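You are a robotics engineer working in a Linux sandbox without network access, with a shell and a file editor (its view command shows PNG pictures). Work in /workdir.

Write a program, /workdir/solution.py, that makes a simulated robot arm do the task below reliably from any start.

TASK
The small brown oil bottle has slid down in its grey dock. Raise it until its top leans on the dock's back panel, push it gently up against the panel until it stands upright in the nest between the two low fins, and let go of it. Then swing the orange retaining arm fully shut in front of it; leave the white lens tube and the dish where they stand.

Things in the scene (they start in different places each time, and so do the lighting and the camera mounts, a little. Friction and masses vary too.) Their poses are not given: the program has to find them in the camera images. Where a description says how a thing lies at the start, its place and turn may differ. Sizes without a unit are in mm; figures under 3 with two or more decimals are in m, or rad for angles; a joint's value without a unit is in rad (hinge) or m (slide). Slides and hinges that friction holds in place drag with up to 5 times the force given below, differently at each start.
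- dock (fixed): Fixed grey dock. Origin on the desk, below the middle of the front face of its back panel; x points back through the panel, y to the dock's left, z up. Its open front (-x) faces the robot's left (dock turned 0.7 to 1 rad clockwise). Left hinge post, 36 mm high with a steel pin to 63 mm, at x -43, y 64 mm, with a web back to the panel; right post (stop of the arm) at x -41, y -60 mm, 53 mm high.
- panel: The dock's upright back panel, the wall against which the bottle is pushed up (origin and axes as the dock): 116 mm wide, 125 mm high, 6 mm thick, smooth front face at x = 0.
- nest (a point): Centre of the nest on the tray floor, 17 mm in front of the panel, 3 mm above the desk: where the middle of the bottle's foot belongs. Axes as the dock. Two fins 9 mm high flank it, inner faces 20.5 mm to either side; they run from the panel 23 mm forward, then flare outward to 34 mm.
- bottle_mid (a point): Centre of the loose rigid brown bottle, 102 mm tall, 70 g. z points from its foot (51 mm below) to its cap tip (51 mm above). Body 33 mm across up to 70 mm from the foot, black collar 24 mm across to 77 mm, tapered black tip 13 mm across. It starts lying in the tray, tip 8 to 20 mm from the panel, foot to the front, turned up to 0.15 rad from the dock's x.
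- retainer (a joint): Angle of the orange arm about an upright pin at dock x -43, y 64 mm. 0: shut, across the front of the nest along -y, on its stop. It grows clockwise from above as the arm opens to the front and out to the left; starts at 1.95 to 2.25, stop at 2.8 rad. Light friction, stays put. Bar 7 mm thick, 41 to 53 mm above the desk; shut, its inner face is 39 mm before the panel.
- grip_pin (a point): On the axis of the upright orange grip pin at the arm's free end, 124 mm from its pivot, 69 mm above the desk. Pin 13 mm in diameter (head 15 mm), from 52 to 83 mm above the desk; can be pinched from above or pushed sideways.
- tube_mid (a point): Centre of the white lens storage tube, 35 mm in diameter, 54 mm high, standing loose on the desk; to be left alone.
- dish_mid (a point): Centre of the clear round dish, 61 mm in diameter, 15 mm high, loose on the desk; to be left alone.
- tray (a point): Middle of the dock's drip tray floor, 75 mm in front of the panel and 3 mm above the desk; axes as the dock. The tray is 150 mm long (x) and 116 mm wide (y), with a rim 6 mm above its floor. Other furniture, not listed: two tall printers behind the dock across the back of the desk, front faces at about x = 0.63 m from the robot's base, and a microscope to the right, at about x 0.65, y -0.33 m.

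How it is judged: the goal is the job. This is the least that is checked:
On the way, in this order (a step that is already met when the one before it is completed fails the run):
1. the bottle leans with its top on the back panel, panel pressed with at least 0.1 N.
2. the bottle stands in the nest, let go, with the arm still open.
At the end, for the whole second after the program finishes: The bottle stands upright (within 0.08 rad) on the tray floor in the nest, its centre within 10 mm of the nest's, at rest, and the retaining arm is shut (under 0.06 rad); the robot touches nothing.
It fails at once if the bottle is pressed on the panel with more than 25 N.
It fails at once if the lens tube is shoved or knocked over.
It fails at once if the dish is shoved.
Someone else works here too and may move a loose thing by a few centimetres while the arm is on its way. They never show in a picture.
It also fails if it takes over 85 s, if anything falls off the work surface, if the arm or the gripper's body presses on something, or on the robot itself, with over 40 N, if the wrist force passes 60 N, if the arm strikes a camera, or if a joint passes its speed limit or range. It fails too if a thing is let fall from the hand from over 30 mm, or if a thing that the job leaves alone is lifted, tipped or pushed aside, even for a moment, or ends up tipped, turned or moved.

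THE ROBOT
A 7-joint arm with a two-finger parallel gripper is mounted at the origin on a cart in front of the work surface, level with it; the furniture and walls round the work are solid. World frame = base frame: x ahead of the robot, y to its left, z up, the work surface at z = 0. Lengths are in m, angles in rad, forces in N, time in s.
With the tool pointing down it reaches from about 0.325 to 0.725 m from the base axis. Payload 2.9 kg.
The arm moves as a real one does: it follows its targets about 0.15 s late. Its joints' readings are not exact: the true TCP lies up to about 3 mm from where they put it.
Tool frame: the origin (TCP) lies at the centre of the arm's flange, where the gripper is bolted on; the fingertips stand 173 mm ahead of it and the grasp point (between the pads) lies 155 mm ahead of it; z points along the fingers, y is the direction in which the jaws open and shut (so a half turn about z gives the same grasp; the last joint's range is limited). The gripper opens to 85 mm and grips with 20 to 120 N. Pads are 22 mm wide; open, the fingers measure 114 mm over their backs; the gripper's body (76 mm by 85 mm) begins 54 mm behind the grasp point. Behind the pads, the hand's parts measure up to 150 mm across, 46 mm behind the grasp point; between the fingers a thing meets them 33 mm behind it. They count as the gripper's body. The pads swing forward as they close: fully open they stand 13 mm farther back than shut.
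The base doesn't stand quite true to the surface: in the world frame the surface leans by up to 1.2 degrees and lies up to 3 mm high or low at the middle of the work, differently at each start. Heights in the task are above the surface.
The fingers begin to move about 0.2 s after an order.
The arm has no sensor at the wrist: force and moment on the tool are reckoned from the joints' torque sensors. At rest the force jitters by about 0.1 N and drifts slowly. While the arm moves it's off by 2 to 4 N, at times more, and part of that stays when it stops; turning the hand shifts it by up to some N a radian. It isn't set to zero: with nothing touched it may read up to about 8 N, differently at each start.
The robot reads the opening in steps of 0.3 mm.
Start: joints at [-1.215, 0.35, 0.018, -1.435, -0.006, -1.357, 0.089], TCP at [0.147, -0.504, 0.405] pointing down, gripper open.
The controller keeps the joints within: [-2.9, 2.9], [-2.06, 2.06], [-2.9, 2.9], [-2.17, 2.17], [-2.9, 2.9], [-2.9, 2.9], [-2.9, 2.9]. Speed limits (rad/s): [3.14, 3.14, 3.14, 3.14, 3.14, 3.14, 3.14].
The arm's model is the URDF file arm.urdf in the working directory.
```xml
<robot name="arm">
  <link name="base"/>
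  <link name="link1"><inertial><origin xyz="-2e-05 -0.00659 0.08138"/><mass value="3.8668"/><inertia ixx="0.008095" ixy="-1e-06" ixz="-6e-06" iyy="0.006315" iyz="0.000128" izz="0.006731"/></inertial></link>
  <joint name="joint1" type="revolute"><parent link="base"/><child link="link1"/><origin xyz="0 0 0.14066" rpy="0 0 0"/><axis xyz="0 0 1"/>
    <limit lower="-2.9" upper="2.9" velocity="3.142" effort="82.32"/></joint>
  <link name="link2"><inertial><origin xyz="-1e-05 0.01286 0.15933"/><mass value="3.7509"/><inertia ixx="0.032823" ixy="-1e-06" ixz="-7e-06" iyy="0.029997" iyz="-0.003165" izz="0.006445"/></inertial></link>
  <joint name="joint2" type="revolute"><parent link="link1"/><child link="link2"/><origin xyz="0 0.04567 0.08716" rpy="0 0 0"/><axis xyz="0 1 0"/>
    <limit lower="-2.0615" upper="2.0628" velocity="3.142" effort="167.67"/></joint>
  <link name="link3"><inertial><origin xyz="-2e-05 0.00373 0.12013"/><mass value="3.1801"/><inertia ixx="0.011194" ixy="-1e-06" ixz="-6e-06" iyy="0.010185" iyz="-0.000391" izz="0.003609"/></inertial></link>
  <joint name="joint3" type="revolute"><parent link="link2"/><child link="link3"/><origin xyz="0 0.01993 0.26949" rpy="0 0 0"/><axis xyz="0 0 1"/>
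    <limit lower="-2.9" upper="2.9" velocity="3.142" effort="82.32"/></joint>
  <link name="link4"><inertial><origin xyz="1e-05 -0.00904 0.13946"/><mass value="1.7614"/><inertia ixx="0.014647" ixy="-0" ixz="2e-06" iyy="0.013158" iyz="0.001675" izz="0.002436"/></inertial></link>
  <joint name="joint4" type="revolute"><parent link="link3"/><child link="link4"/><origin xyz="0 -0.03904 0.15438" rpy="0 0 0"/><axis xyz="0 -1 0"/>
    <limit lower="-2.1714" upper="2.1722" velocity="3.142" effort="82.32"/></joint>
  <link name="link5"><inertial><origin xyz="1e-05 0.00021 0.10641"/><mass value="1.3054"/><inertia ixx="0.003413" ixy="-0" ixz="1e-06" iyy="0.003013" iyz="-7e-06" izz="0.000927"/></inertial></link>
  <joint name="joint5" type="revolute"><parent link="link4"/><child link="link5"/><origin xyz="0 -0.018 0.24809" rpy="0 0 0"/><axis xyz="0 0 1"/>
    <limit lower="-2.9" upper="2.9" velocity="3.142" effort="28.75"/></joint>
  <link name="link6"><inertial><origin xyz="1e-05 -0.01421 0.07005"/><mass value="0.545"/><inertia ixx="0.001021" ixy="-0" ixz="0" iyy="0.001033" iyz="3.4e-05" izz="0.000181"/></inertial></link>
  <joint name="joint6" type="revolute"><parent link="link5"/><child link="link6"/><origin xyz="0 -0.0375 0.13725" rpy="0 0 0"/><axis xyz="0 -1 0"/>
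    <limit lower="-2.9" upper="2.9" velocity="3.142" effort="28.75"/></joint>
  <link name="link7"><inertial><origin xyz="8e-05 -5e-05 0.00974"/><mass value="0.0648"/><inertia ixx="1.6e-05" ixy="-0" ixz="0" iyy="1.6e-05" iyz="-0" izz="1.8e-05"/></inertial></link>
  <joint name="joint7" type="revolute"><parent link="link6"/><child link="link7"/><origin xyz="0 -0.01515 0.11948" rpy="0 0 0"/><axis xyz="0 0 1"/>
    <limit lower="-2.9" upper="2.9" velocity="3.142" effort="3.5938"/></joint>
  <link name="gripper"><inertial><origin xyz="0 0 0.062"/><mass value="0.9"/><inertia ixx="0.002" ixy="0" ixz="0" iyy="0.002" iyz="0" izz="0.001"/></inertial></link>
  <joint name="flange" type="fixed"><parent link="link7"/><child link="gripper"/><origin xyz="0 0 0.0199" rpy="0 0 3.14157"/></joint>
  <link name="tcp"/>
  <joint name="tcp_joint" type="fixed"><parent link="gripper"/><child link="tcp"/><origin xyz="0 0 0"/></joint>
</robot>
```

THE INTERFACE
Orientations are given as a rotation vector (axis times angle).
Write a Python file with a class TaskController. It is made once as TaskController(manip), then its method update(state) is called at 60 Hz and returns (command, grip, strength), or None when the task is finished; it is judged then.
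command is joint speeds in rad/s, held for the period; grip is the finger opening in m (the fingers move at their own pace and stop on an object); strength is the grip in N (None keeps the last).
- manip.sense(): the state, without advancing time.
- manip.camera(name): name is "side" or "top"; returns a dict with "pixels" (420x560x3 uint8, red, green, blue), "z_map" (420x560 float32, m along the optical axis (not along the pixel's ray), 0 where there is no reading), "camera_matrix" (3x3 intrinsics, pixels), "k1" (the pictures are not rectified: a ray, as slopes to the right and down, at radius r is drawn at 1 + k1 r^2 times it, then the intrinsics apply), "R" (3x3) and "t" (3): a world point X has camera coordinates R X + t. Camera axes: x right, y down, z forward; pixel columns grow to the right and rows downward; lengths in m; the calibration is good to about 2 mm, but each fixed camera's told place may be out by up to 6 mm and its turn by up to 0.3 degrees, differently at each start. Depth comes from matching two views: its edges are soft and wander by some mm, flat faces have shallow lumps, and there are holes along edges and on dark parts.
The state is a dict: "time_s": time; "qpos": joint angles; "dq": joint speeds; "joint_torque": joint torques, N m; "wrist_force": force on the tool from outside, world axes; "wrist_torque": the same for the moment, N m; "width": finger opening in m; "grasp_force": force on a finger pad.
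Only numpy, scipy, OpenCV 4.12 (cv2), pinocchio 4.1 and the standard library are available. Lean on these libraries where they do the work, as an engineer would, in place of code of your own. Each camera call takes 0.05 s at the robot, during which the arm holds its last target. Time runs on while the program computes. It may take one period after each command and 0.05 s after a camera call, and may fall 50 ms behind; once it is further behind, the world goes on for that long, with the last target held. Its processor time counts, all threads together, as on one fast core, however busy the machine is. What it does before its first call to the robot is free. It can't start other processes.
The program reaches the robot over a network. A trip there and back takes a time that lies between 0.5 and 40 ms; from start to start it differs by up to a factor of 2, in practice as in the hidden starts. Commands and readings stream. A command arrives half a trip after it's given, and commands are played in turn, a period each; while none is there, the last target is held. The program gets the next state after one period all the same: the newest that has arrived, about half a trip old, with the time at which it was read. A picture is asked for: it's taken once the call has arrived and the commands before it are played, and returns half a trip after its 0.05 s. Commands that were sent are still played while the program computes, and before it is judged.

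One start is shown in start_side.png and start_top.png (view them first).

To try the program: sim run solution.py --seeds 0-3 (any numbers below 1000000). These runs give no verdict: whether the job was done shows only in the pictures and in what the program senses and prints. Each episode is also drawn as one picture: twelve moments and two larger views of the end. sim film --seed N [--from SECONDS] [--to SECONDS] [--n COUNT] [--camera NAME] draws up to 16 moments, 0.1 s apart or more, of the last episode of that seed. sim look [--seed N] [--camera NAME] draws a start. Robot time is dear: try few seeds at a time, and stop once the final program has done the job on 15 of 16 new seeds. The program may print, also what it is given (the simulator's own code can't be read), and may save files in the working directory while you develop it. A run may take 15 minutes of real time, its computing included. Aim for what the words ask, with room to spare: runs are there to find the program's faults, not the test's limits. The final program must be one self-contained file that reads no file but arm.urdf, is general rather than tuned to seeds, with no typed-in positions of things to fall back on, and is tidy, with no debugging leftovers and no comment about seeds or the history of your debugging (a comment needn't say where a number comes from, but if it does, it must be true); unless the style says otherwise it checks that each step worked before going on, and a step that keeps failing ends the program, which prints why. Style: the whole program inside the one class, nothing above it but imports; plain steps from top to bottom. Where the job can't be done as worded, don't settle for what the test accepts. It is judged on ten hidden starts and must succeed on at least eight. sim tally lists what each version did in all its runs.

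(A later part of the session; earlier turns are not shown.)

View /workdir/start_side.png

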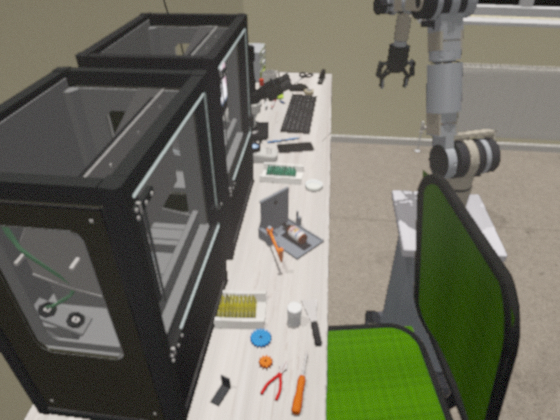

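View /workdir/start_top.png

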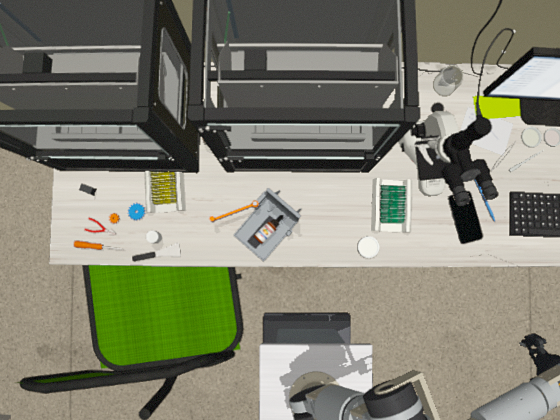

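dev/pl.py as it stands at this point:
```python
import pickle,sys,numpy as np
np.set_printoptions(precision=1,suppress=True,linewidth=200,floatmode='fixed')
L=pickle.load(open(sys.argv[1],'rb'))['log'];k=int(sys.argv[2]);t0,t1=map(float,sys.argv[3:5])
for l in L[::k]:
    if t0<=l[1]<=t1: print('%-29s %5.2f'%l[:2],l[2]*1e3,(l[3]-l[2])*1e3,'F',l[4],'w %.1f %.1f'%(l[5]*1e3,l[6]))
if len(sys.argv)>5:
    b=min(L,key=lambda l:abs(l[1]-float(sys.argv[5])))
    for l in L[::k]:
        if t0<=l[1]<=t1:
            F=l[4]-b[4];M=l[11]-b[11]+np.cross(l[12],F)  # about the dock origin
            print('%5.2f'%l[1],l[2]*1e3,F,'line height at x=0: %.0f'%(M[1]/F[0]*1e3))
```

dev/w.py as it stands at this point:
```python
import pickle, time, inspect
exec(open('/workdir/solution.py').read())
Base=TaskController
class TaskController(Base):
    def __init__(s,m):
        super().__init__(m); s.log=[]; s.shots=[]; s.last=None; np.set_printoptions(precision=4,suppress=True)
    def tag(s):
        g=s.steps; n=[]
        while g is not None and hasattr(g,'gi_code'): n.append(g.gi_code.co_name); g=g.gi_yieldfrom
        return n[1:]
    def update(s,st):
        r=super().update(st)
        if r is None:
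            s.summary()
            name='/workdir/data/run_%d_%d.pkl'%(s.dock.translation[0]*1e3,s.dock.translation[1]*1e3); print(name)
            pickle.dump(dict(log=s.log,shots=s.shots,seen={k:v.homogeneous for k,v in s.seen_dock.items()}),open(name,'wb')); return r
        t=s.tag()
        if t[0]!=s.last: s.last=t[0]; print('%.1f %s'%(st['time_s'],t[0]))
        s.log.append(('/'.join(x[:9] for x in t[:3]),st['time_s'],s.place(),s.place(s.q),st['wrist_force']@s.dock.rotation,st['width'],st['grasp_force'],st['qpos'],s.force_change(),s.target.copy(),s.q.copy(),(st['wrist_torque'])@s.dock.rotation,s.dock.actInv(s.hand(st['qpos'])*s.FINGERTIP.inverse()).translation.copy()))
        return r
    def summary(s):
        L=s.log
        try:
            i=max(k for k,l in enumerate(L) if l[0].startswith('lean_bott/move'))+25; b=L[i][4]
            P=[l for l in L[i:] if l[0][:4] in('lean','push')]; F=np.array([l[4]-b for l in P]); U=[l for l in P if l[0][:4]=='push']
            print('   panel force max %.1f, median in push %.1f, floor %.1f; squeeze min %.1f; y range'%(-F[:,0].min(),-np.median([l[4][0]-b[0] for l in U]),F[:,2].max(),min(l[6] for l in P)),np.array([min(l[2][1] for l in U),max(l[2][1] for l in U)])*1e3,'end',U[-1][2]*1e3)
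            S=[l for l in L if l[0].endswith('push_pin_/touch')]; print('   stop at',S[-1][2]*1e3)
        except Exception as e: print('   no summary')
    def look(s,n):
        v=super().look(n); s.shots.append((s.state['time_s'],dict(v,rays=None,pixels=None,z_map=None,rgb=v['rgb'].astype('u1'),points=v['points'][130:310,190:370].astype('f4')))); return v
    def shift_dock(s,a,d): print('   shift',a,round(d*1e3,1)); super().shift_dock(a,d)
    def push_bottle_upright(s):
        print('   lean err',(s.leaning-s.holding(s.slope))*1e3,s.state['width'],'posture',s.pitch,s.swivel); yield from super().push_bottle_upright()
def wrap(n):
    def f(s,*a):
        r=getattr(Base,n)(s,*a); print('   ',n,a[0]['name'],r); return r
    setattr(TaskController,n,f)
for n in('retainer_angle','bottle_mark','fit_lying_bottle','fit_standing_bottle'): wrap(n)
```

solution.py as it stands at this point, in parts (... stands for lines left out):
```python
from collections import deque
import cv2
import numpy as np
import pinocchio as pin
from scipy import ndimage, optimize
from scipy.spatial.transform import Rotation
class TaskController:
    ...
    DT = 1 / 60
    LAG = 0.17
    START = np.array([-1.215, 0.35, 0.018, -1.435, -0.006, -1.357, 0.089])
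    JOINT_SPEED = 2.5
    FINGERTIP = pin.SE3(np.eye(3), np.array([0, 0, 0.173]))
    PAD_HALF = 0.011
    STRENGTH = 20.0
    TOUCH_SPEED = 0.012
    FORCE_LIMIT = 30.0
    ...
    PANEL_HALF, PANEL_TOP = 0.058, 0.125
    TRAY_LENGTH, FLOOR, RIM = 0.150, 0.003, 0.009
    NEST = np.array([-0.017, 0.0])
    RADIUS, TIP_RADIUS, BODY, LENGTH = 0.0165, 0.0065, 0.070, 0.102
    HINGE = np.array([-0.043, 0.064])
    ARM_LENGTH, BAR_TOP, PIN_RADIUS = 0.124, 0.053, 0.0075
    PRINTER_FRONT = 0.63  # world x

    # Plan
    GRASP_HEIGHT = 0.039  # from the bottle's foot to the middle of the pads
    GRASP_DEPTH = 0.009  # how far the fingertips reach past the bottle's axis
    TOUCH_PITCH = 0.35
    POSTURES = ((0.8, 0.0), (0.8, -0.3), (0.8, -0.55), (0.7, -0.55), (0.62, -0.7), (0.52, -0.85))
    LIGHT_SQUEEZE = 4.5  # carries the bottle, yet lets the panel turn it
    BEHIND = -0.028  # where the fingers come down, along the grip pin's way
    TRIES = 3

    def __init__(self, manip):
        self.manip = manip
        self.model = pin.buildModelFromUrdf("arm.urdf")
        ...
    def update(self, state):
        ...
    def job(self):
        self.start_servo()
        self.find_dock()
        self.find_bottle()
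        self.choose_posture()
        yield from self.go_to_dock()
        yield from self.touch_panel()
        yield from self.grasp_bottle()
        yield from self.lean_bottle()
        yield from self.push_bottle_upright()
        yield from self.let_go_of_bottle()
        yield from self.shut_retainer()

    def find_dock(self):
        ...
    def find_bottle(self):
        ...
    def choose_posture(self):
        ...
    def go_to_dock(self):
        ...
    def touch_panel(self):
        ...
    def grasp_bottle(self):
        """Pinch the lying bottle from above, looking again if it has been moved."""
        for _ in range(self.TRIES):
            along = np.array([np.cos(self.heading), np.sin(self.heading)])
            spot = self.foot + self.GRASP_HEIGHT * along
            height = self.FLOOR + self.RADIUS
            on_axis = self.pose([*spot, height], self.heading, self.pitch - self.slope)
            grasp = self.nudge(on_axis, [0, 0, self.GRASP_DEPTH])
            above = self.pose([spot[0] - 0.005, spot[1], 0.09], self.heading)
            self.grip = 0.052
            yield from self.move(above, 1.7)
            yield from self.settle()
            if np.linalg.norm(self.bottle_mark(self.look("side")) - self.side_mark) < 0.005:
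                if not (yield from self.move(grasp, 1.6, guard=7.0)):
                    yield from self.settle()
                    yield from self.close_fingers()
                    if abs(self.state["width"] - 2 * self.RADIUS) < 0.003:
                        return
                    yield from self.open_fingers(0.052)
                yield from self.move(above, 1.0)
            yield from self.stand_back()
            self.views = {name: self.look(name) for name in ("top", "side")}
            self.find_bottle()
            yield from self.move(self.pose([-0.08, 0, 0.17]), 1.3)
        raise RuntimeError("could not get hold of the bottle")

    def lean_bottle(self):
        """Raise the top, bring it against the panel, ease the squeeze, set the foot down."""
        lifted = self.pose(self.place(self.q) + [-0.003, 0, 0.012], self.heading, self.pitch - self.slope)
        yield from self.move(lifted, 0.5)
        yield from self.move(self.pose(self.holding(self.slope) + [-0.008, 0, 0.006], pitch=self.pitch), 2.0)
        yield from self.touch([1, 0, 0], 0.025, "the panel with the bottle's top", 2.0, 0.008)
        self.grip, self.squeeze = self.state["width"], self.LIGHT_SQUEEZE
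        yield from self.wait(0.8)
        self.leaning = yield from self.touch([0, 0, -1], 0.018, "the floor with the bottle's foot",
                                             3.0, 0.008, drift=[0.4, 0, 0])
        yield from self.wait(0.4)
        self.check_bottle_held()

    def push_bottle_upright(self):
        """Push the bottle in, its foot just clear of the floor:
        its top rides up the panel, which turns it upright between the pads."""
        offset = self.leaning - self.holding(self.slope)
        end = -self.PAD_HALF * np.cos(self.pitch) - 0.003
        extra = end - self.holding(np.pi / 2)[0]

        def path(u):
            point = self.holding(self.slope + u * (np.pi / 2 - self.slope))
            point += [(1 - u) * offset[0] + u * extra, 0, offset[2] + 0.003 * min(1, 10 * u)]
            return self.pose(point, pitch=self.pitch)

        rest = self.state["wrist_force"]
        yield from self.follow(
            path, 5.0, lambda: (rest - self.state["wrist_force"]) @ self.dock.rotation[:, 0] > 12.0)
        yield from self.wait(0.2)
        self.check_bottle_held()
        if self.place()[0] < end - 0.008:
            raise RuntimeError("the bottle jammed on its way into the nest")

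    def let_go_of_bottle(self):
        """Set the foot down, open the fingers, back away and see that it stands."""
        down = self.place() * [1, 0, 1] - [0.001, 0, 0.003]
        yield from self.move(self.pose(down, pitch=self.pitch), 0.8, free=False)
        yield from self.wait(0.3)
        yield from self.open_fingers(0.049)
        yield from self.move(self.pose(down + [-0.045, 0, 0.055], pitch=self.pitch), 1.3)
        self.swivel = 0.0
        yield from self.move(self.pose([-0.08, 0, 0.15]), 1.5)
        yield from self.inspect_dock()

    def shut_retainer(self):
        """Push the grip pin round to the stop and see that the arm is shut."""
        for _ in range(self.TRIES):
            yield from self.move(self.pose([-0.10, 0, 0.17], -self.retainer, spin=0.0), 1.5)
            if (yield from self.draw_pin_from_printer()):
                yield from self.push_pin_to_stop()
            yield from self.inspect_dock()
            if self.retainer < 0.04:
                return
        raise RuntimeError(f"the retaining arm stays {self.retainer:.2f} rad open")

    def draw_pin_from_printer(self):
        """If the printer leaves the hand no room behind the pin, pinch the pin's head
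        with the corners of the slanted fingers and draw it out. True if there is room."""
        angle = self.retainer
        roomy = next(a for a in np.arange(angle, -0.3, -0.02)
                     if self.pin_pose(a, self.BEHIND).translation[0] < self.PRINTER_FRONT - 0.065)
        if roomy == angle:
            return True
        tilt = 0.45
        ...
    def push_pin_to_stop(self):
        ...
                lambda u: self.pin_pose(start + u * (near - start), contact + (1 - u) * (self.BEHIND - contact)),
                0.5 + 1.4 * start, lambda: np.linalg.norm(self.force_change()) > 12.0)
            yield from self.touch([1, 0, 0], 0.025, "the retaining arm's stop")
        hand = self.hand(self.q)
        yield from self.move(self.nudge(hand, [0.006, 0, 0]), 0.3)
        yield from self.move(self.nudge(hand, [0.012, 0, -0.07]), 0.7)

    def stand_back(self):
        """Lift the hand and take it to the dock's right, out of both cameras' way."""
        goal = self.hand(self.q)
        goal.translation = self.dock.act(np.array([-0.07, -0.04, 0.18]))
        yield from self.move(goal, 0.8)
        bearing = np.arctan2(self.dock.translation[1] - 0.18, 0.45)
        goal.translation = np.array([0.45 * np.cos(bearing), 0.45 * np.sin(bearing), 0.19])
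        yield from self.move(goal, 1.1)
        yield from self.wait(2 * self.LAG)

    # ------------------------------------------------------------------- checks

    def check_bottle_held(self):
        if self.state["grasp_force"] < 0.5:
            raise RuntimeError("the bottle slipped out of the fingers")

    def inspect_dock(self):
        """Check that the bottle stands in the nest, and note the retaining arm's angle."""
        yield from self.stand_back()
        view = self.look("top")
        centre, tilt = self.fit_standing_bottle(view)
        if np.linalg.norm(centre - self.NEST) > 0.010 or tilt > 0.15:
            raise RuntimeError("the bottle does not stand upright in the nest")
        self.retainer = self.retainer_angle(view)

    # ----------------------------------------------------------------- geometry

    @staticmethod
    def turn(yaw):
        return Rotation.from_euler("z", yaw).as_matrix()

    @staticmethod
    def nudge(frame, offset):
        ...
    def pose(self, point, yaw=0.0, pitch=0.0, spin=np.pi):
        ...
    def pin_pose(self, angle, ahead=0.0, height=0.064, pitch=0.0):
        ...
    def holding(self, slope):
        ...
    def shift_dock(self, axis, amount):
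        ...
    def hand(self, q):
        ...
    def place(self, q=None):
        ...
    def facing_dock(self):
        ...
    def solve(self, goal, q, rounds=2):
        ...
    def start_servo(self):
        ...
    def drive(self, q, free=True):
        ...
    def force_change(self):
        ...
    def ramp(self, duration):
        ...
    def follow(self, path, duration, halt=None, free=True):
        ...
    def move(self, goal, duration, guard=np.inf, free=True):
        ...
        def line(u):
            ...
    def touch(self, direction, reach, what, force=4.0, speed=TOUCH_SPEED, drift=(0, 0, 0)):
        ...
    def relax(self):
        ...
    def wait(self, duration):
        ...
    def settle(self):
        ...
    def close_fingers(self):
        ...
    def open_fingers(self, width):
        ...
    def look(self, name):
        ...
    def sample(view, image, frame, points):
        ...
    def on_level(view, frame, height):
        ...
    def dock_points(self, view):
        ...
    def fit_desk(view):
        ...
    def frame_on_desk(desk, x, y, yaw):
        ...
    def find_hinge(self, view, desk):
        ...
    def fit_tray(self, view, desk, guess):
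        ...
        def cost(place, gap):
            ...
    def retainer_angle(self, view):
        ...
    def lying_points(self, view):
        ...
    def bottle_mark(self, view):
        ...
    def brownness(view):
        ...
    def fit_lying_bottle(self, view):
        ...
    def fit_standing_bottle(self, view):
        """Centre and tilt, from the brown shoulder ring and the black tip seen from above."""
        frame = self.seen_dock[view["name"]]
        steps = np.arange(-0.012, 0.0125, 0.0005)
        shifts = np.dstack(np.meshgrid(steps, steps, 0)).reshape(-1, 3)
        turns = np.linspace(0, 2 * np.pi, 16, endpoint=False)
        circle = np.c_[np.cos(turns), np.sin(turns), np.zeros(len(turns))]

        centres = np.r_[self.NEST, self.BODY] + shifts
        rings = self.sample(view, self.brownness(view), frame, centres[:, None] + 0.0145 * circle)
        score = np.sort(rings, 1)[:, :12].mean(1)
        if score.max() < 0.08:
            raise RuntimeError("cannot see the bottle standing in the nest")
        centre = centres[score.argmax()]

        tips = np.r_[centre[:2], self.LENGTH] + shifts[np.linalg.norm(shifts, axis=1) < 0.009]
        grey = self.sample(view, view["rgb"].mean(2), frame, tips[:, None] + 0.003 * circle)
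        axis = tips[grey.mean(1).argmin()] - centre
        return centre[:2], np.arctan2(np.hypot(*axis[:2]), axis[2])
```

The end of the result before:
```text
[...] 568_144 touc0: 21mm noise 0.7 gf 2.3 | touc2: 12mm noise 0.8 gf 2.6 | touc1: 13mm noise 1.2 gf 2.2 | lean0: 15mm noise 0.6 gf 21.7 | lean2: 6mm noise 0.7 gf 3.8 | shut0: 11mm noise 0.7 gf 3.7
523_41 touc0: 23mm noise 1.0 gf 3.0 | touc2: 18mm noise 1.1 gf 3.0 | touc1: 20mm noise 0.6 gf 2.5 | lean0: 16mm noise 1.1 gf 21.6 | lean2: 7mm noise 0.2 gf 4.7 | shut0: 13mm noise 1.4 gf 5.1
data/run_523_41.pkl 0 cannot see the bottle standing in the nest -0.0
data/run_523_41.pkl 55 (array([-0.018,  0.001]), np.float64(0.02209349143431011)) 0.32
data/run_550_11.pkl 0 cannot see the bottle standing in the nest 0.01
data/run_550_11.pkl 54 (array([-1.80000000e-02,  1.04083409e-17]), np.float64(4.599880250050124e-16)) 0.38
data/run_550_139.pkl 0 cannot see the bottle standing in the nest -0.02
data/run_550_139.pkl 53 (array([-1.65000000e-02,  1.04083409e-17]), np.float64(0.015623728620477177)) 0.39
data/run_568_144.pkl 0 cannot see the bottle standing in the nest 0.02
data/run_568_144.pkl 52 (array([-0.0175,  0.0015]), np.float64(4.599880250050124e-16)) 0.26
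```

```bash
cd /workdir; sed -i "s/the bottle's top\", 2.0/the bottle's top\", 2.3/" solution.py; cat > dev/w2.py <<'E'
exec(open('/workdir/dev/w.py').read())
W=TaskController
class TaskController(W):
    first=True; half=True
    def find_bottle(s):
        super().find_bottle()
        if s.first:
            s.first=False; s.foot=s.foot+[-.01,.02]; s.side_mark=s.side_mark+[-.01,.02]
            s.POSTURES=Base.POSTURES[5:] if s.dock.translation[0]<.54 else Base.POSTURES[3:]
    def push_pin_to_stop(s):
        if s.half and s.dock.translation[0]<.54:
            s.half=False; a=s.retainer; s.grip=.005
            yield from s.move(s.pin_pose(a,s.BEHIND,.105),1.2); yield from s.move(s.pin_pose(a,s.BEHIND),.9)
            yield from s.follow(lambda u:s.pin_pose(a+u*(.3-a),s.BEHIND),2.5); yield from s.move(s.pin_pose(.35,s.BEHIND,.13),.8)
        else: yield from super().push_pin_to_stop()
E
sim run dev/w2.py --seeds 11,5
```

```text
seed 11: ran (72.97 s, 0.28 s of it while the program computed)
  peaks (forces smoothed over 0.04 s; joint_speed as a share of its limit): {'wrist_N': 18.67, 'joint_speed': 0.55}
  printed:
        retainer_angle top 2.191512283758217
        fit_lying_bottle top (array([-0.122 ,  0.0088]), np.float64(-0.1102704556568613))
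        bottle_mark side [-0.0923  0.0064]
    0.0 go_to_dock
    3.5 touch_panel
       shift 0 -0.1
       shift 2 1.3
       shift 1 -1.4
    16.6 grasp_bottle
        bottle_mark side [-0.0901  0.0068]
        fit_lying_bottle top (array([-0.1219,  0.0092]), np.float64(-0.12274742223496907))
        bottle_mark side [-0.091   0.0062]
        bottle_mark side [-0.0902  0.0064]
    27.3 lean_bottle
       lean err [8.6046 0.3604 0.9405] 0.031696 posture 0.52 -0.85
    34.5 push_bottle_upright
    39.7 let_go_of_bottle
        fit_standing_bottle top (array([-0.0185,  0.0025]), np.float64(0.06433461909440452))
        retainer_angle top 2.1919144621761366
    46.2 shut_retainer
        fit_standing_bottle top (array([-0.0185,  0.0025]), np.float64(0.06433461909440452))
        retainer_angle top 0.38988122923041857
        fit_standing_bottle top (array([-0.0185,  0.0025]), np.float64(0.07796663383154208))
        retainer_angle top 0.0005514895875866566
    Done: the bottle stands in the nest and the arm is shut.
       panel force max 7.7, median in push 3.8, floor 9.1; squeeze min 3.1; y range [-1.6981  0.8896] end [-13.5931   0.3903  37.5533]
       no summary
    /workdir/data/run_524_42.pkl
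seed 5: ran (64.4 s, 0.19 s of it while the program computed)
  peaks (forces smoothed over 0.04 s; joint_speed as a share of its limit): {'wrist_N': 15.12, 'joint_speed': 0.57}
  printed:
        retainer_angle top 2.0535001468281977
        fit_lying_bottle top (array([-0.1216,  0.0019]), np.float64(-0.07240465231619668))
        bottle_mark side [-0.0891  0.0052]
    0.0 go_to_dock
    3.5 touch_panel
       shift 0 1.4
       shift 2 4.9
       shift 1 -1.8
    15.8 grasp_bottle
        bottle_mark side [-0.0853  0.0047]
        fit_lying_bottle top (array([-0.1216,  0.002 ]), np.float64(-0.07954520213618564))
        bottle_mark side [-0.087   0.0058]
        bottle_mark side [-0.0868  0.0042]
    26.3 lean_bottle
       lean err [7.9129 0.4894 2.0494] 0.031696 posture 0.7 -0.55
    34.0 push_bottle_upright
    39.2 let_go_of_bottle
        fit_standing_bottle top (array([-0.0245,  0.0015]), np.float64(0.034924356014534724))
        retainer_angle top 2.0534068346218777
    45.7 shut_retainer
        fit_standing_bottle top (array([-0.023 ,  0.0025]), np.float64(0.03492435601453385))
        retainer_angle top -0.015253918381736292
    Done: the bottle stands in the nest and the arm is shut.
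       panel force max 8.1, median in push 2.1, floor 8.9; squeeze min 3.1; y range [-3.0833  0.7615] end [-12.17     0.4921  40.0986]
       no summary
    /workdir/data/run_575_73.pkl
seed 5 drawn, picture: /workdir/pics/film_28_5.png
seed 11 drawn, picture: /workdir/pics/film_28_11.png
2 run
```

```bash
cd /workdir; python3 dev/pl.py data/run_575_73.pkl 8 35.5 42.5 30.3 | cut -c1-120;  python3 dev/pl.py data/run_524_42.pkl 10 37 42.5; python3 - <<'E'
import pickle,numpy as np
for f in('524_42','575_73'):
    L=pickle.load(open('/workdir/data/run_%s.pkl'%f,'rb'))['log']
    a=sorted(L,key=lambda l:-np.linalg.norm(l[8]))[:40:8]
    for l in a: print(f,l[0],round(l[1],2),l[8].round(1),(l[2]*1e3).round())
E
```

```text
push_bott/push_bott/follow    35.54 [-33.1  -1.0  42.3] [ 0.6  1.0 -0.3] F [-0.3 -4.1 -5.2] w 31.7 3.4
push_bott/push_bott/follow    35.67 [-32.2  -0.7  42.8] [ 0.8  0.7 -0.5] F [-0.3 -4.3 -5.2] w 31.7 3.6
push_bott/push_bott/follow    35.81 [-31.2  -0.6  43.2] [ 0.9  0.6 -0.6] F [-0.6 -4.2 -5.1] w 31.7 4.0
push_bott/push_bott/follow    35.94 [-30.0  -0.7  43.6] [ 1.0  0.7 -0.7] F [-0.9 -4.0 -5.2] w 31.7 4.2
push_bott/push_bott/follow    36.08 [-28.7  -0.9  43.9] [ 1.0  0.9 -0.8] F [-0.9 -3.6 -5.2] w 31.7 4.4
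push_bott/push_bott/follow    36.21 [-27.5  -0.9  44.1] [ 1.2  0.9 -0.8] F [-0.8 -3.5 -5.2] w 31.7 4.5
push_bott/push_bott/follow    36.34 [-26.5  -0.3  44.1] [ 1.8  0.3 -0.7] F [-0.9 -3.2 -4.9] w 31.7 4.6
push_bott/push_bott/follow    36.48 [-25.3   0.1  44.3] [ 2.0 -0.1 -0.8] F [-0.8 -3.2 -4.8] w 31.7 4.6
push_bott/push_bott/follow    36.61 [-23.9   0.4  44.5] [ 2.2 -0.4 -1.0] F [-0.5 -3.6 -5.1] w 31.7 4.7
push_bott/push_bott/follow    36.74 [-22.4   0.6  44.8] [ 2.3 -0.6 -1.3] F [-0.5 -3.6 -5.0] w 31.7 4.7
push_bott/push_bott/follow    36.88 [-20.9   0.7  45.1] [ 2.4 -0.7 -1.7] F [-0.6 -3.9 -5.3] w 31.7 4.7
push_bott/push_bott/follow    37.01 [-19.3   0.6  44.6] [ 2.4 -0.6 -1.2] F [-0.6 -3.9 -5.2] w 31.7 4.8
push_bott/push_bott/follow    37.14 [-17.7   0.2  43.8] [ 1.3 -0.2 -0.6] F [-0.6 -3.7 -4.9] w 31.7 4.9
push_bott/push_bott/follow    37.27 [-17.0   0.1  43.2] [ 1.1 -0.1 -0.2] F [-1.4 -4.1 -4.7] w 31.7 4.9
push_bott/push_bott/follow    37.41 [-16.5   0.1  42.8] [ 1.1 -0.1 -0.0] F [-1.6 -4.3 -4.8] w 31.7 5.0
push_bott/push_bott/follow    37.54 [-15.9   0.1  42.5] [ 1.1 -0.1  0.0] F [-1.4 -4.4 -4.9] w 31.7 5.0
push_bott/push_bott/follow    37.67 [-15.4   0.1  42.2] [ 1.1 -0.1  0.0] F [-1.6 -4.3 -5.3] w 31.7 5.0
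push_bott/push_bott/follow    37.81 [-14.9   0.2  41.9] [ 1.0 -0.2 -0.0] F [-1.7 -4.0 -5.6] w 31.7 5.0
push_bott/push_bott/follow    37.94 [-14.3   0.1  41.7] [ 0.9 -0.1 -0.1] F [-1.7 -4.1 -5.6] w 31.7 5.0
push_bott/push_bott/follow    38.08 [-13.8   0.2  41.4] [ 0.8 -0.2 -0.1] F [-1.7 -3.7 -5.5] w 31.7 5.1
push_bott/push_bott/follow    38.21 [-13.5   0.2  41.2] [ 0.9 -0.2 -0.1] F [-3.4 -4.5 -4.0] w 31.7 5.3
push_bott/push_bott/follow    38.34 [-13.3   0.4  40.9] [ 1.1 -0.4 -0.1] F [-4.4 -4.6 -3.7] w 31.7 5.4
push_bott/push_bott/follow    38.48 [-13.1   0.5  40.6] [ 1.1 -0.5 -0.0] F [-5.2 -4.9 -3.4] w 31.7 5.4
push_bott/push_bott/follow    38.61 [-12.9   0.5  40.5] [ 1.2 -0.5 -0.1] F [-6.2 -5.6 -2.1] w 31.7 5.2
push_bott/push_bott/follow    38.74 [-12.8   0.5  40.3] [ 1.2 -0.5 -0.1] F [-7.2 -6.0 -1.1] w 31.7 4.9
push_bott/push_bott/follow    38.88 [-12.6   0.5  40.2] [ 1.1 -0.5 -0.0] F [-7.3 -6.2 -0.5] w 31.7 4.7
push_bott/push_bott/wait      39.01 [-12.4   0.5  40.1] [ 0.9 -0.5  0.0] F [-6.5 -5.7 -1.1] w 31.7 4.4
push_bott/push_bott/wait      39.14 [-12.2   0.5  40.1] [ 0.8 -0.5  0.1] F [-6.4 -5.7 -1.1] w 31.7 4.3
let_go_of/move/follow         39.27 [-12.2   0.5  40.1] [ 0.7 -0.5 -0.0] F [-6.3 -5.8 -1.1] w 31.7 4.3
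let_go_of/move/follow         39.41 [-12.2   0.5  40.1] [ 0.4 -0.5 -0.5] F [-6.9 -5.7 -0.2] w 31.7 4.4
let_go_of/move/follow         39.54 [-12.0   0.5  40.0] [-0.1 -0.5 -1.1] F [-6.6 -6.1  1.1] w 31.7 4.5
let_go_of/move/follow         39.67 [-11.8   0.6  39.7] [-0.8 -0.6 -1.6] F [-4.6 -5.6  1.1] w 31.7 4.4
let_go_of/move/follow         39.81 [-11.6   0.7  39.4] [-1.4 -0.7 -1.9] F [-4.0 -5.7  2.5] w 31.7 4.6
let_go_of/move/follow         39.94 [-11.4   0.8  39.1] [-1.7 -0.8 -2.0] F [-3.2 -5.6  3.4] w 31.7 4.6
let_go_of/wait                40.08 [-11.4   0.9  38.9] [-1.8 -0.9 -1.8] F [-2.9 -5.8  3.7] w 31.7 4.7
let_go_of/wait                40.21 [-11.3   0.9  38.9] [-1.8 -0.9 -1.8] F [-2.8 -5.7  3.7] w 31.7 4.7
let_go_of/open_fing           40.34 [-11.3   0.9  38.9] [-1.8 -0.9 -1.8] F [-3.0 -5.8  3.9] w 31.7 4.7
let_go_of/open_fing           40.48 [-11.3   0.9  38.9] [-1.8 -0.9 -1.8] F [-2.9 -5.7  4.0] w 31.7 4.7
let_go_of/open_fing           40.61 [-11.5   1.1  38.1] [-1.7 -1.1 -1.1] F [ 1.0 -4.2 -3.2] w 43.6 0.0
let_go_of/move/follow         40.74 [-11.6   1.1  37.9] [-2.6 -1.1  0.4] F [ 0.7 -4.2 -3.5] w 49.0 0.0
let_go_of/move/follow         40.88 [-12.3   1.7  37.9] [-5.2 -1.7  4.5] F [ 0.9 -4.3 -2.9] w 49.0 0.0
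let_go_of/move/follow         41.01 [-15.9   0.0  39.5] [-6.7 -0.0  9.2] F [ 1.8 -4.7 -3.2] w 49.0 0.0
let_go_of/move/follow         41.14 [-21.0  -0.0  45.9] [-7.8  0.0 10.3] F [ 1.5 -4.2 -2.5] w 49.0 0.0
let_go_of/move/follow         41.27 [-27.2   0.0  54.0] [-8.4 -0.0 10.6] F [ 1.7 -3.1 -3.2] w 49.0 0.0
let_go_of/move/follow         41.41 [-34.0   0.1  62.5] [-8.5 -0.1 10.4] F [ 1.2 -3.9 -2.9] w 49.0 0.0
let_go_of/move/follow         41.54 [-40.7   0.0  71.0] [-8.0 -0.0  9.6] F [ 1.4 -4.0 -3.9] w 49.0 0.0
let_go_of/move/follow         41.67 [-47.1  -0.0  78.7] [-6.7  0.0  8.1] F [ 1.5 -3.8 -4.2] w 49.0 0.0
let_go_of/move/follow         41.81 [-52.4  -0.2  85.1] [-4.7  0.2  5.8] F [ 1.3 -4.2 -3.4] w 49.0 0.0
let_go_of/move/follow         41.94 [-56.1  -0.5  89.4] [-2.0  0.5  2.7] F [ 0.7 -4.0 -3.4] w 49.0 0.0
let_go_of/move/follow         42.08 [-57.1  -1.5  92.1] [-1.7  1.5  1.6] F [ 0.9 -4.4 -3.7] w 49.0 0.0
let_go_of/move/follow         42.21 [-58.6  -1.4  93.3] [-1.6  1.4  4.2] F [ 0.6 -4.4 -3.8] w 49.0 0.0
let_go_of/move/follow         42.34 [-59.6  -4.2  95.4] [-2.7  4.2  7.7] F [ 0.5 -5.4 -3.7] w 49.0 0.0
let_go_of/move/follow         42.48 [-61.4  -5.3  99.7] [-3.4  5.3 10.1] F [ 0.6 -5.0 -3.6] w 49.0 0.0
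35.54 [-33.1  -1.0  42.3] [-0.4  0.8 -1.2] line height at x=0: 406
35.67 [-32.2  -0.7  42.8] [-0.3  0.6 -1.1] line height at x=0: 537
35.81 [-31.2  -0.6  43.2] [-0.7  0.7 -1.0] line height at x=0: 173
35.94 [-30.0  -0.7  43.6] [-1.0  0.9 -1.1] line height at x=0: 153
36.08 [-28.7  -0.9  43.9] [-0.9  1.3 -1.2] line height at x=0: 165
36.21 [-27.5  -0.9  44.1] [-0.9  1.4 -1.2] line height at x=0: 163
36.34 [-26.5  -0.3  44.1] [-1.0  1.7 -0.8] line height at x=0: 135
36.48 [-25.3   0.1  44.3] [-0.8  1.7 -0.7] line height at x=0: 152
36.61 [-23.9   0.4  44.5] [-0.6  1.3 -1.1] line height at x=0: 323
36.74 [-22.4   0.6  44.8] [-0.6  1.3 -1.0] line height at x=0: 319
36.88 [-20.9   0.7  45.1] [-0.7  1.0 -1.2] line height at x=0: 253
37.01 [-19.3   0.6  44.6] [-0.6  1.0 -1.1] line height at x=0: 305
37.14 [-17.7   0.2  43.8] [-0.7  1.2 -0.9] line height at x=0: 174
37.27 [-17.0   0.1  43.2] [-1.4  0.8 -0.7] line height at x=0: 97
37.41 [-16.5   0.1  42.8] [-1.7  0.6 -0.7] line height at x=0: 87
37.54 [-15.9   0.1  42.5] [-1.5  0.5 -0.8] line height at x=0: 143
37.67 [-15.4   0.1  42.2] [-1.7  0.6 -1.2] line height at x=0: 130
37.81 [-14.9   0.2  41.9] [-1.8  0.9 -1.5] line height at x=0: 143
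37.94 [-14.3   0.1  41.7] [-1.7  0.8 -1.6] line height at x=0: 156
38.08 [-13.8   0.2  41.4] [-1.8  1.2 -1.4] line height at x=0: 136
38.21 [-13.5   0.2  41.2] [-3.5  0.4  0.1] line height at x=0: 68
38.34 [-13.3   0.4  40.9] [-4.5  0.3  0.3] line height at x=0: 66
38.48 [-13.1   0.5  40.6] [-5.2 -0.0  0.7] line height at x=0: 71
38.61 [-12.9   0.5  40.5] [-6.3 -0.7  2.0] line height at x=0: 59
38.74 [-12.8   0.5  40.3] [-7.3 -1.1  3.0] line height at x=0: 54
38.88 [-12.6   0.5  40.2] [-7.3 -1.3  3.6] line height at x=0: 48
39.01 [-12.4   0.5  40.1] [-6.6 -0.8  3.0] line height at x=0: 44
39.14 [-12.2   0.5  40.1] [-6.5 -0.8  2.9] line height at x=0: 52
39.27 [-12.2   0.5  40.1] [-6.4 -0.9  3.0] line height at x=0: 50
39.41 [-12.2   0.5  40.1] [-6.9 -0.8  3.8] line height at x=0: 50
39.54 [-12.0   0.5  40.0] [-6.7 -1.2  5.1] line height at x=0: 51
39.67 [-11.8   0.6  39.7] [-4.7 -0.7  5.2] line height at x=0: 52
39.81 [-11.6   0.7  39.4] [-4.0 -0.8  6.6] line height at x=0: 46
39.94 [-11.4   0.8  39.1] [-3.3 -0.7  7.5] line height at x=0: 56
40.08 [-11.4   0.9  38.9] [-2.9 -0.9  7.8] line height at x=0: 52
40.21 [-11.3   0.9  38.9] [-2.9 -0.8  7.8] line height at x=0: 58
40.34 [-11.3   0.9  38.9] [-3.0 -0.9  8.0] line height at x=0: 52
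40.48 [-11.3   0.9  38.9] [-3.0 -0.8  8.1] line height at x=0: 50
40.61 [-11.5   1.1  38.1] [0.9 0.7 0.9] line height at x=0: -55
40.74 [-11.6   1.1  37.9] [0.6 0.7 0.5] line height at x=0: -154
40.88 [-12.3   1.7  37.9] [0.9 0.6 1.2] line height at x=0: 15
41.01 [-15.9   0.0  39.5] [1.8 0.2 0.8] line height at x=0: -100
41.14 [-21.0  -0.0  45.9] [1.4 0.7 1.5] line height at x=0: -101
41.27 [-27.2   0.0  54.0] [1.6 1.8 0.8] line height at x=0: -78
41.41 [-34.0   0.1  62.5] [1.1 1.0 1.1] line height at x=0: -62
41.54 [-40.7   0.0  71.0] [1.4 0.9 0.2] line height at x=0: -104
41.67 [-47.1  -0.0  78.7] [ 1.5  1.1 -0.1] line height at x=0: -122
41.81 [-52.4  -0.2  85.1] [1.3 0.7 0.6] line height at x=0: -74
41.94 [-56.1  -0.5  89.4] [0.6 0.9 0.7] line height at x=0: -86
42.08 [-57.1  -1.5  92.1] [0.8 0.5 0.3] line height at x=0: 29
42.21 [-58.6  -1.4  93.3] [0.5 0.5 0.2] line height at x=0: -186
42.34 [-59.6  -4.2  95.4] [ 0.4 -0.5  0.4] line height at x=0: -447
42.48 [-61.4  -5.3  99.7] [ 0.5 -0.1  0.4] line height at x=0: -581
push_bott/push_bott/follow    37.11 [-23.6  -0.2  42.5] [ 1.2  0.2 -1.0] F [-6.9 -1.6 -3.3] w 31.7 4.8
push_bott/push_bott/follow    37.27 [-21.6   0.0  42.6] [ 1.2 -0.0 -1.2] F [-6.9 -1.6 -3.3] w 31.7 4.9
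push_bott/push_bott/follow    37.44 [-20.1   0.3  42.5] [ 1.7 -0.3 -1.1] F [-7.4 -1.2 -3.4] w 31.7 5.0
push_bott/push_bott/follow    37.61 [-19.0   0.4  42.0] [ 1.6 -0.4 -0.9] F [-8.7 -1.4 -3.4] w 31.7 5.1
push_bott/push_bott/follow    37.77 [-18.2   0.7  42.0] [ 1.4 -0.7 -1.1] F [-8.8 -1.4 -3.6] w 31.7 5.2
push_bott/push_bott/follow    37.94 [-17.5   0.9  41.9] [ 1.3 -0.9 -1.3] F [-8.4 -1.5 -3.0] w 31.7 5.2
push_bott/push_bott/follow    38.11 [-16.4   0.8  41.1] [ 0.8 -0.8 -0.9] F [-8.1 -1.2 -2.0] w 31.7 5.4
push_bott/push_bott/follow    38.27 [-16.0   0.6  40.3] [ 1.0 -0.6 -0.4] F [-9.7 -1.1 -1.4] w 31.7 5.5
push_bott/push_bott/follow    38.44 [-15.8   0.5  39.7] [ 1.3 -0.5 -0.1] F [-11.2  -1.0  -0.7] w 31.7 5.5
push_bott/push_bott/follow    38.61 [-15.3   0.4  39.1] [ 1.4 -0.4  0.1] F [-11.3  -1.0  -1.2] w 31.7 4.9
push_bott/push_bott/follow    38.77 [-14.8   0.3  38.7] [ 1.4 -0.3  0.2] F [-11.4  -0.9  -1.3] w 31.7 4.5
push_bott/push_bott/follow    38.94 [-14.4   0.3  38.3] [ 1.3 -0.3  0.3] F [-11.8  -0.8  -1.4] w 31.7 4.3
push_bott/push_bott/follow    39.11 [-14.1   0.3  38.0] [ 1.3 -0.3  0.3] F [-11.8  -0.7  -1.5] w 31.7 4.3
push_bott/push_bott/follow    39.27 [-13.9   0.4  37.8] [ 1.2 -0.4  0.4] F [-12.0  -0.7  -1.5] w 31.7 4.4
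push_bott/push_bott/follow    39.44 [-13.7   0.4  37.6] [ 1.1 -0.4  0.5] F [-12.3  -0.7  -1.5] w 31.7 4.4
push_bott/push_bott/wait      39.61 [-13.6   0.4  37.6] [ 1.0 -0.4  0.6] F [-12.3  -0.8  -1.5] w 31.7 4.4
let_go_of/move/follow         39.77 [-13.6   0.4  37.6] [ 1.0 -0.4  0.4] F [-12.3  -0.8  -1.3] w 31.7 4.4
let_go_of/move/follow         39.94 [-13.5   0.4  37.4] [ 0.4 -0.4 -0.2] F [-11.6  -0.9  -1.1] w 31.7 4.4
let_go_of/move/follow         40.11 [-13.2   0.5  37.0] [-0.5 -0.5 -0.8] F [-10.2  -1.0  -0.5] w 31.7 4.4
let_go_of/move/follow         40.27 [-13.2   0.4  36.0] [-1.1 -0.4 -0.9] F [-9.8 -1.1 -1.0] w 31.7 4.4
let_go_of/move/follow         40.44 [-13.2   0.4  35.6] [-1.4 -0.4 -1.1] F [-12.6  -2.4   6.5] w 31.7 5.2
let_go_of/wait                40.61 [-13.2   0.4  35.6] [-1.4 -0.4 -1.0] F [-13.2  -2.4   8.1] w 31.7 5.4
let_go_of/wait                40.77 [-13.1   0.4  35.5] [-1.4 -0.4 -1.0] F [-13.3  -2.7   8.1] w 31.7 5.3
let_go_of/open_fing           40.94 [-13.1   0.4  35.5] [-1.5 -0.4 -0.9] F [-11.9  -2.1   6.4] w 31.7 4.6
let_go_of/open_fing           41.11 [-11.4  -0.3  35.1] [-3.2  0.3 -0.5] F [-6.1 -0.7 -0.9] w 46.1 0.0
let_go_of/move/follow         41.27 [-9.6 -1.1 35.1] [-7.0  1.1  1.9] F [-4.9 -0.8 -1.0] w 49.0 0.0
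let_go_of/move/follow         41.44 [-15.3  -0.1  35.4] [-6.7  0.1  8.2] F [-5.0 -1.3 -2.2] w 49.0 0.0
let_go_of/move/follow         41.61 [-21.9  -0.2  42.5] [-7.6  0.2 10.2] F [-5.1 -1.3 -1.1] w 49.0 0.0
let_go_of/move/follow         41.77 [-29.7   0.1  52.6] [-8.2 -0.1 10.5] F [-4.8 -0.5 -1.8] w 49.0 0.0
let_go_of/move/follow         41.94 [-38.2   0.1  63.3] [-8.2 -0.1 10.1] F [-5.0 -0.9 -0.5] w 49.0 0.0
let_go_of/move/follow         42.11 [-46.3  -0.3  73.4] [-7.2  0.3  8.7] F [-5.5 -1.0 -1.7] w 49.0 0.0
let_go_of/move/follow         42.27 [-52.9  -1.2  81.7] [-5.4  1.2  6.2] F [-4.6 -0.3 -0.6] w 49.0 0.0
let_go_of/move/follow         42.44 [-57.1  -2.1  87.2] [-2.5  2.1  2.5] F [-4.7 -0.5 -0.9] w 49.0 0.0
524_42 touch_pan/move/follow 7.69 [15.   6.3 -9.9] [-16. -38. 105.]
524_42 touch_pan/move/follow 7.74 [14.1  6.2 -9.5] [-18. -38. 105.]
524_42 touch_pan/touch/relax 7.17 [-13.2  -5.7   8.6] [-10. -39. 103.]
524_42 touch_pan/touch/relax 7.16 [-12.4  -5.2   7.9] [-10. -39. 103.]
524_42 touch_pan/move/follow 11.61 [  2.7   3.7 -13. ] [ 10. -42. 137.]
575_73 touch_pan/move/follow 10.55 [-5.9 -2.7 13.2] [ 11. -39. 129.]
575_73 touch_pan/move/follow 10.42 [-5.7 -2.5 13. ] [ 11. -39. 129.]
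575_73 touch_pan/move/follow 10.77 [  5.6   1.8 -12.9] [  9. -43. 132.]
575_73 touch_pan/move/follow 10.85 [  5.2   2.8 -12.6] [  9. -42. 138.]
575_73 touch_pan/move/follow 10.72 [  4.9   2.3 -11. ] [  8. -42. 129.]
```

```bash
cd /workdir; python3 - <<'E'
s=open('solution.py').read()
def rep(a,b,n=1):
    global s
    assert s.count(a)>=1,a
    s=s.replace(a,b)
def between(a,b,new):
    global s
    i=s.index(a);j=s.index(b,i) if b else len(s);s=s[:i]+new+s[j:]
rep("GRASP_HEIGHT = 0.039","GRASP_HEIGHT = 0.036")
rep("GRASP_DEPTH = 0.009","GRASP_DEPTH = 0.008")
rep("    LIGHT_SQUEEZE","    FOOT_LIFT = 0.005  # of the bottle's foot above the floor during the push\n    LIGHT_SQUEEZE")
rep("self.side_mark) < 0.005","self.side_mark) < 0.008")
rep("        yield from self.let_go_of_bottle()\n","        yield from self.let_go_of_bottle()\n        yield from self.seat_bottle()\n")
rep("offset[2] + 0.003 * min(1, 10 * u)","offset[2] + self.FOOT_LIFT * min(1, 6 * u)")
rep("np.cos(self.pitch) - 0.003","np.cos(self.pitch) - 0.002")
rep("[0.001, 0, 0.003]","[0.001, 0, self.FOOT_LIFT]")
rep("0.8, free=False)\n        yield from self.wait(0.3)","1.0, free=False)\n        yield from self.wait(0.3)")
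between("    def let_go_of_bottle","    def shut_retainer",'''    def let_go_of_bottle(self):
        """Set the foot down, open the fingers and back away."""
        down = self.place() * [1, 0, 1] - [0.001, 0, self.FOOT_LIFT]
        yield from self.move(self.pose(down, pitch=self.pitch), 1.0, free=False)
        yield from self.wait(0.3)
        yield from self.open_fingers(0.049)
        yield from self.leave_nest()

    def seat_bottle(self):
        """See that the bottle stands in the nest; push it home low down if it stands short."""
        for _ in range(self.TRIES):
            yield from self.inspect_dock()
            if np.linalg.norm(self.standing - self.NEST) < 0.005:
                self.swivel = 0.0
                return
            self.grip = 0.014
            front = self.standing[0] - self.RADIUS - self.PAD_HALF - 0.003
            yield from self.move(self.pose([-0.08, 0, 0.16]), 1.3)
            yield from self.move(self.pose([front - 0.015, 0, 0.05], pitch=self.pitch), 1.6)
            yield from self.move(self.pose([front, 0, 0.02], pitch=self.pitch), 0.8, guard=7.0)
            yield from self.touch([1, 0, 0], 0.045, "the bottle meet the panel", 3.0)
            yield from self.move(self.pose([front, 0, 0.022], pitch=self.pitch), 0.5)
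            yield from self.leave_nest()
        raise RuntimeError("the bottle will not go fully into the nest")

''')
rep('''    def stand_back(self):''','''    def leave_nest(self):
        back = self.place(self.q) + [-0.04, 0, 0.055]
        yield from self.move(self.pose(back, pitch=self.pitch), 1.2)
        yield from self.move(self.pose([-0.08, 0, 0.15]), 1.5)

    def stand_back(self):''')
rep("""            if self.retainer < 0.04:
""","""            if np.linalg.norm(self.standing - self.NEST) > 0.008:
                raise RuntimeError("the bottle has been knocked out of the nest")
            if self.retainer < 0.04:
""")
between("    def inspect_dock","    # ----------------------------------------------------------------- geometry",'''    def inspect_dock(self):
        """Check that the bottle is upright; note where it stands, and the retaining arm's angle."""
        yield from self.stand_back()
        view = self.look("top")
        self.standing, tilt = self.fit_standing_bottle(view)
        if tilt > 0.15:
            raise RuntimeError("the bottle does not stand upright")
        self.retainer = self.retainer_angle(view)

''')
rep("steps = np.arange(-0.012, 0.0125, 0.0005)","steps = np.arange(-0.02, 0.0205, 0.0005)")
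open('solution.py','w').write(s)
s=open('dev/w.py').read()
rep("l[0].endswith('push_pin_/touch')","l[0].endswith('push_pin_/touch')")
rep("            S=[l","            print('   Fz in last 2 s of push %.1f'%max(l[4][2]-b[2] for l in U[-120:]))\n            S=[l")
open('dev/w.py','w').write(s)
E
cat > dev/w2.py <<'E'
exec(open('/workdir/dev/w.py').read())
W=TaskController
class TaskController(W):
    def choose_posture(s):
        if s.dock.translation[1]>.05: s.POSTURES=Base.POSTURES[3:]
        super().choose_posture()
    def follow(s,path,duration,halt=None,free=True):
        if duration==5.0 and s.dock.translation[1]<.05: halt=lambda: s.place(s.q)[0]>-.0195
        return (yield from super().follow(path,duration,halt,free))
    def push_bottle_upright(s):
        try: yield from super().push_bottle_upright()
        except RuntimeError as e: print('   ignored',e)
E
sim run dev/w2.py --seeds 5,3; ls -t data | head -2
```

```text
seed 5: ran (58.58 s, 0.19 s of it while the program computed)
  peaks (forces smoothed over 0.04 s; joint_speed as a share of its limit): {'wrist_N': 15.07, 'joint_speed': 0.57}
  printed:
        retainer_angle top 2.0535001468281977
        fit_lying_bottle top (array([-0.1216,  0.0019]), np.float64(-0.07240465231619668))
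        bottle_mark side [-0.0891  0.0052]
    0.0 go_to_dock
    3.4 touch_panel
       shift 0 1.4
       shift 2 4.9
       shift 1 -1.8
    15.8 grasp_bottle
        bottle_mark side [-0.0873  0.0054]
    20.4 lean_bottle
       lean err [8.2316 0.284  1.7849] 0.031696 posture 0.7 -0.55
    28.1 push_bottle_upright
    33.3 let_go_of_bottle
    37.6 seat_bottle
        fit_standing_bottle top (array([-0.016,  0.002]), np.float64(0.015623728620477393))
        retainer_angle top 2.053719026166207
    39.8 shut_retainer
        fit_standing_bottle top (array([-0.016,  0.002]), np.float64(0.015623728620477393))
        retainer_angle top -0.01130663982019304
    Done: the bottle stands in the nest and the arm is shut.
       panel force max 7.9, median in push 2.5, floor 8.4; squeeze min 3.3; y range [-2.4008  0.6378] end [-11.4028   0.3011  39.0361]
       Fz in last 2 s of push 1.0
       stop at [-61.0043 -58.1976  63.4916]
    /workdir/data/run_575_73.pkl
seed 3: ran (71.0 s, 0.3 s of it while the program computed)
  peaks (forces smoothed over 0.04 s; joint_speed as a share of its limit): {'wrist_N': 13.96, 'joint_speed': 0.58}
  printed:
        retainer_angle top 2.0353715027677013
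        fit_lying_bottle top (array([-0.1206, -0.0001]), np.float64(-0.08511468846501886))
        bottle_mark side [-0.0927  0.0013]
    0.0 go_to_dock
    3.5 touch_panel
       shift 0 -0.4
       shift 2 -4.0
       shift 1 0.5
    17.0 grasp_bottle
        bottle_mark side [-0.0922  0.0013]
    21.5 lean_bottle
       lean err [11.7471 -0.7896  3.2074] 0.031696 posture 0.8 -0.3
    29.2 push_bottle_upright
       ignored the bottle jammed on its way into the nest
    31.9 let_go_of_bottle
    36.3 seat_bottle
        fit_standing_bottle top (array([-0.037,  0.001]), np.float64(0.14055738399389678))
        retainer_angle top 2.0352646295343346
        fit_standing_bottle top (array([-0.0165,  0.004 ]), np.float64(7.666467083416874e-16))
        retainer_angle top 2.035266406936839
    51.7 shut_retainer
        fit_standing_bottle top (array([-0.0165,  0.004 ]), np.float64(7.666467083416874e-16))
        retainer_angle top -0.006550761406889022
    Done: the bottle stands in the nest and the arm is shut.
       panel force max 6.6, median in push 0.3, floor 6.1; squeeze min 3.0; y range [-0.8659  0.4935] end [-19.9712   0.4646  46.782 ]
       Fz in last 2 s of push 6.1
       stop at [-61.0845 -58.1863  63.4695]
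    /workdir/data/run_577_4.pkl
seed 3 drawn, picture: /workdir/pics/film_30_3.png
seed 5 drawn, picture: /workdir/pics/film_30_5.png
2 run
run_577_4.pkl
run_575_73.pkl
```

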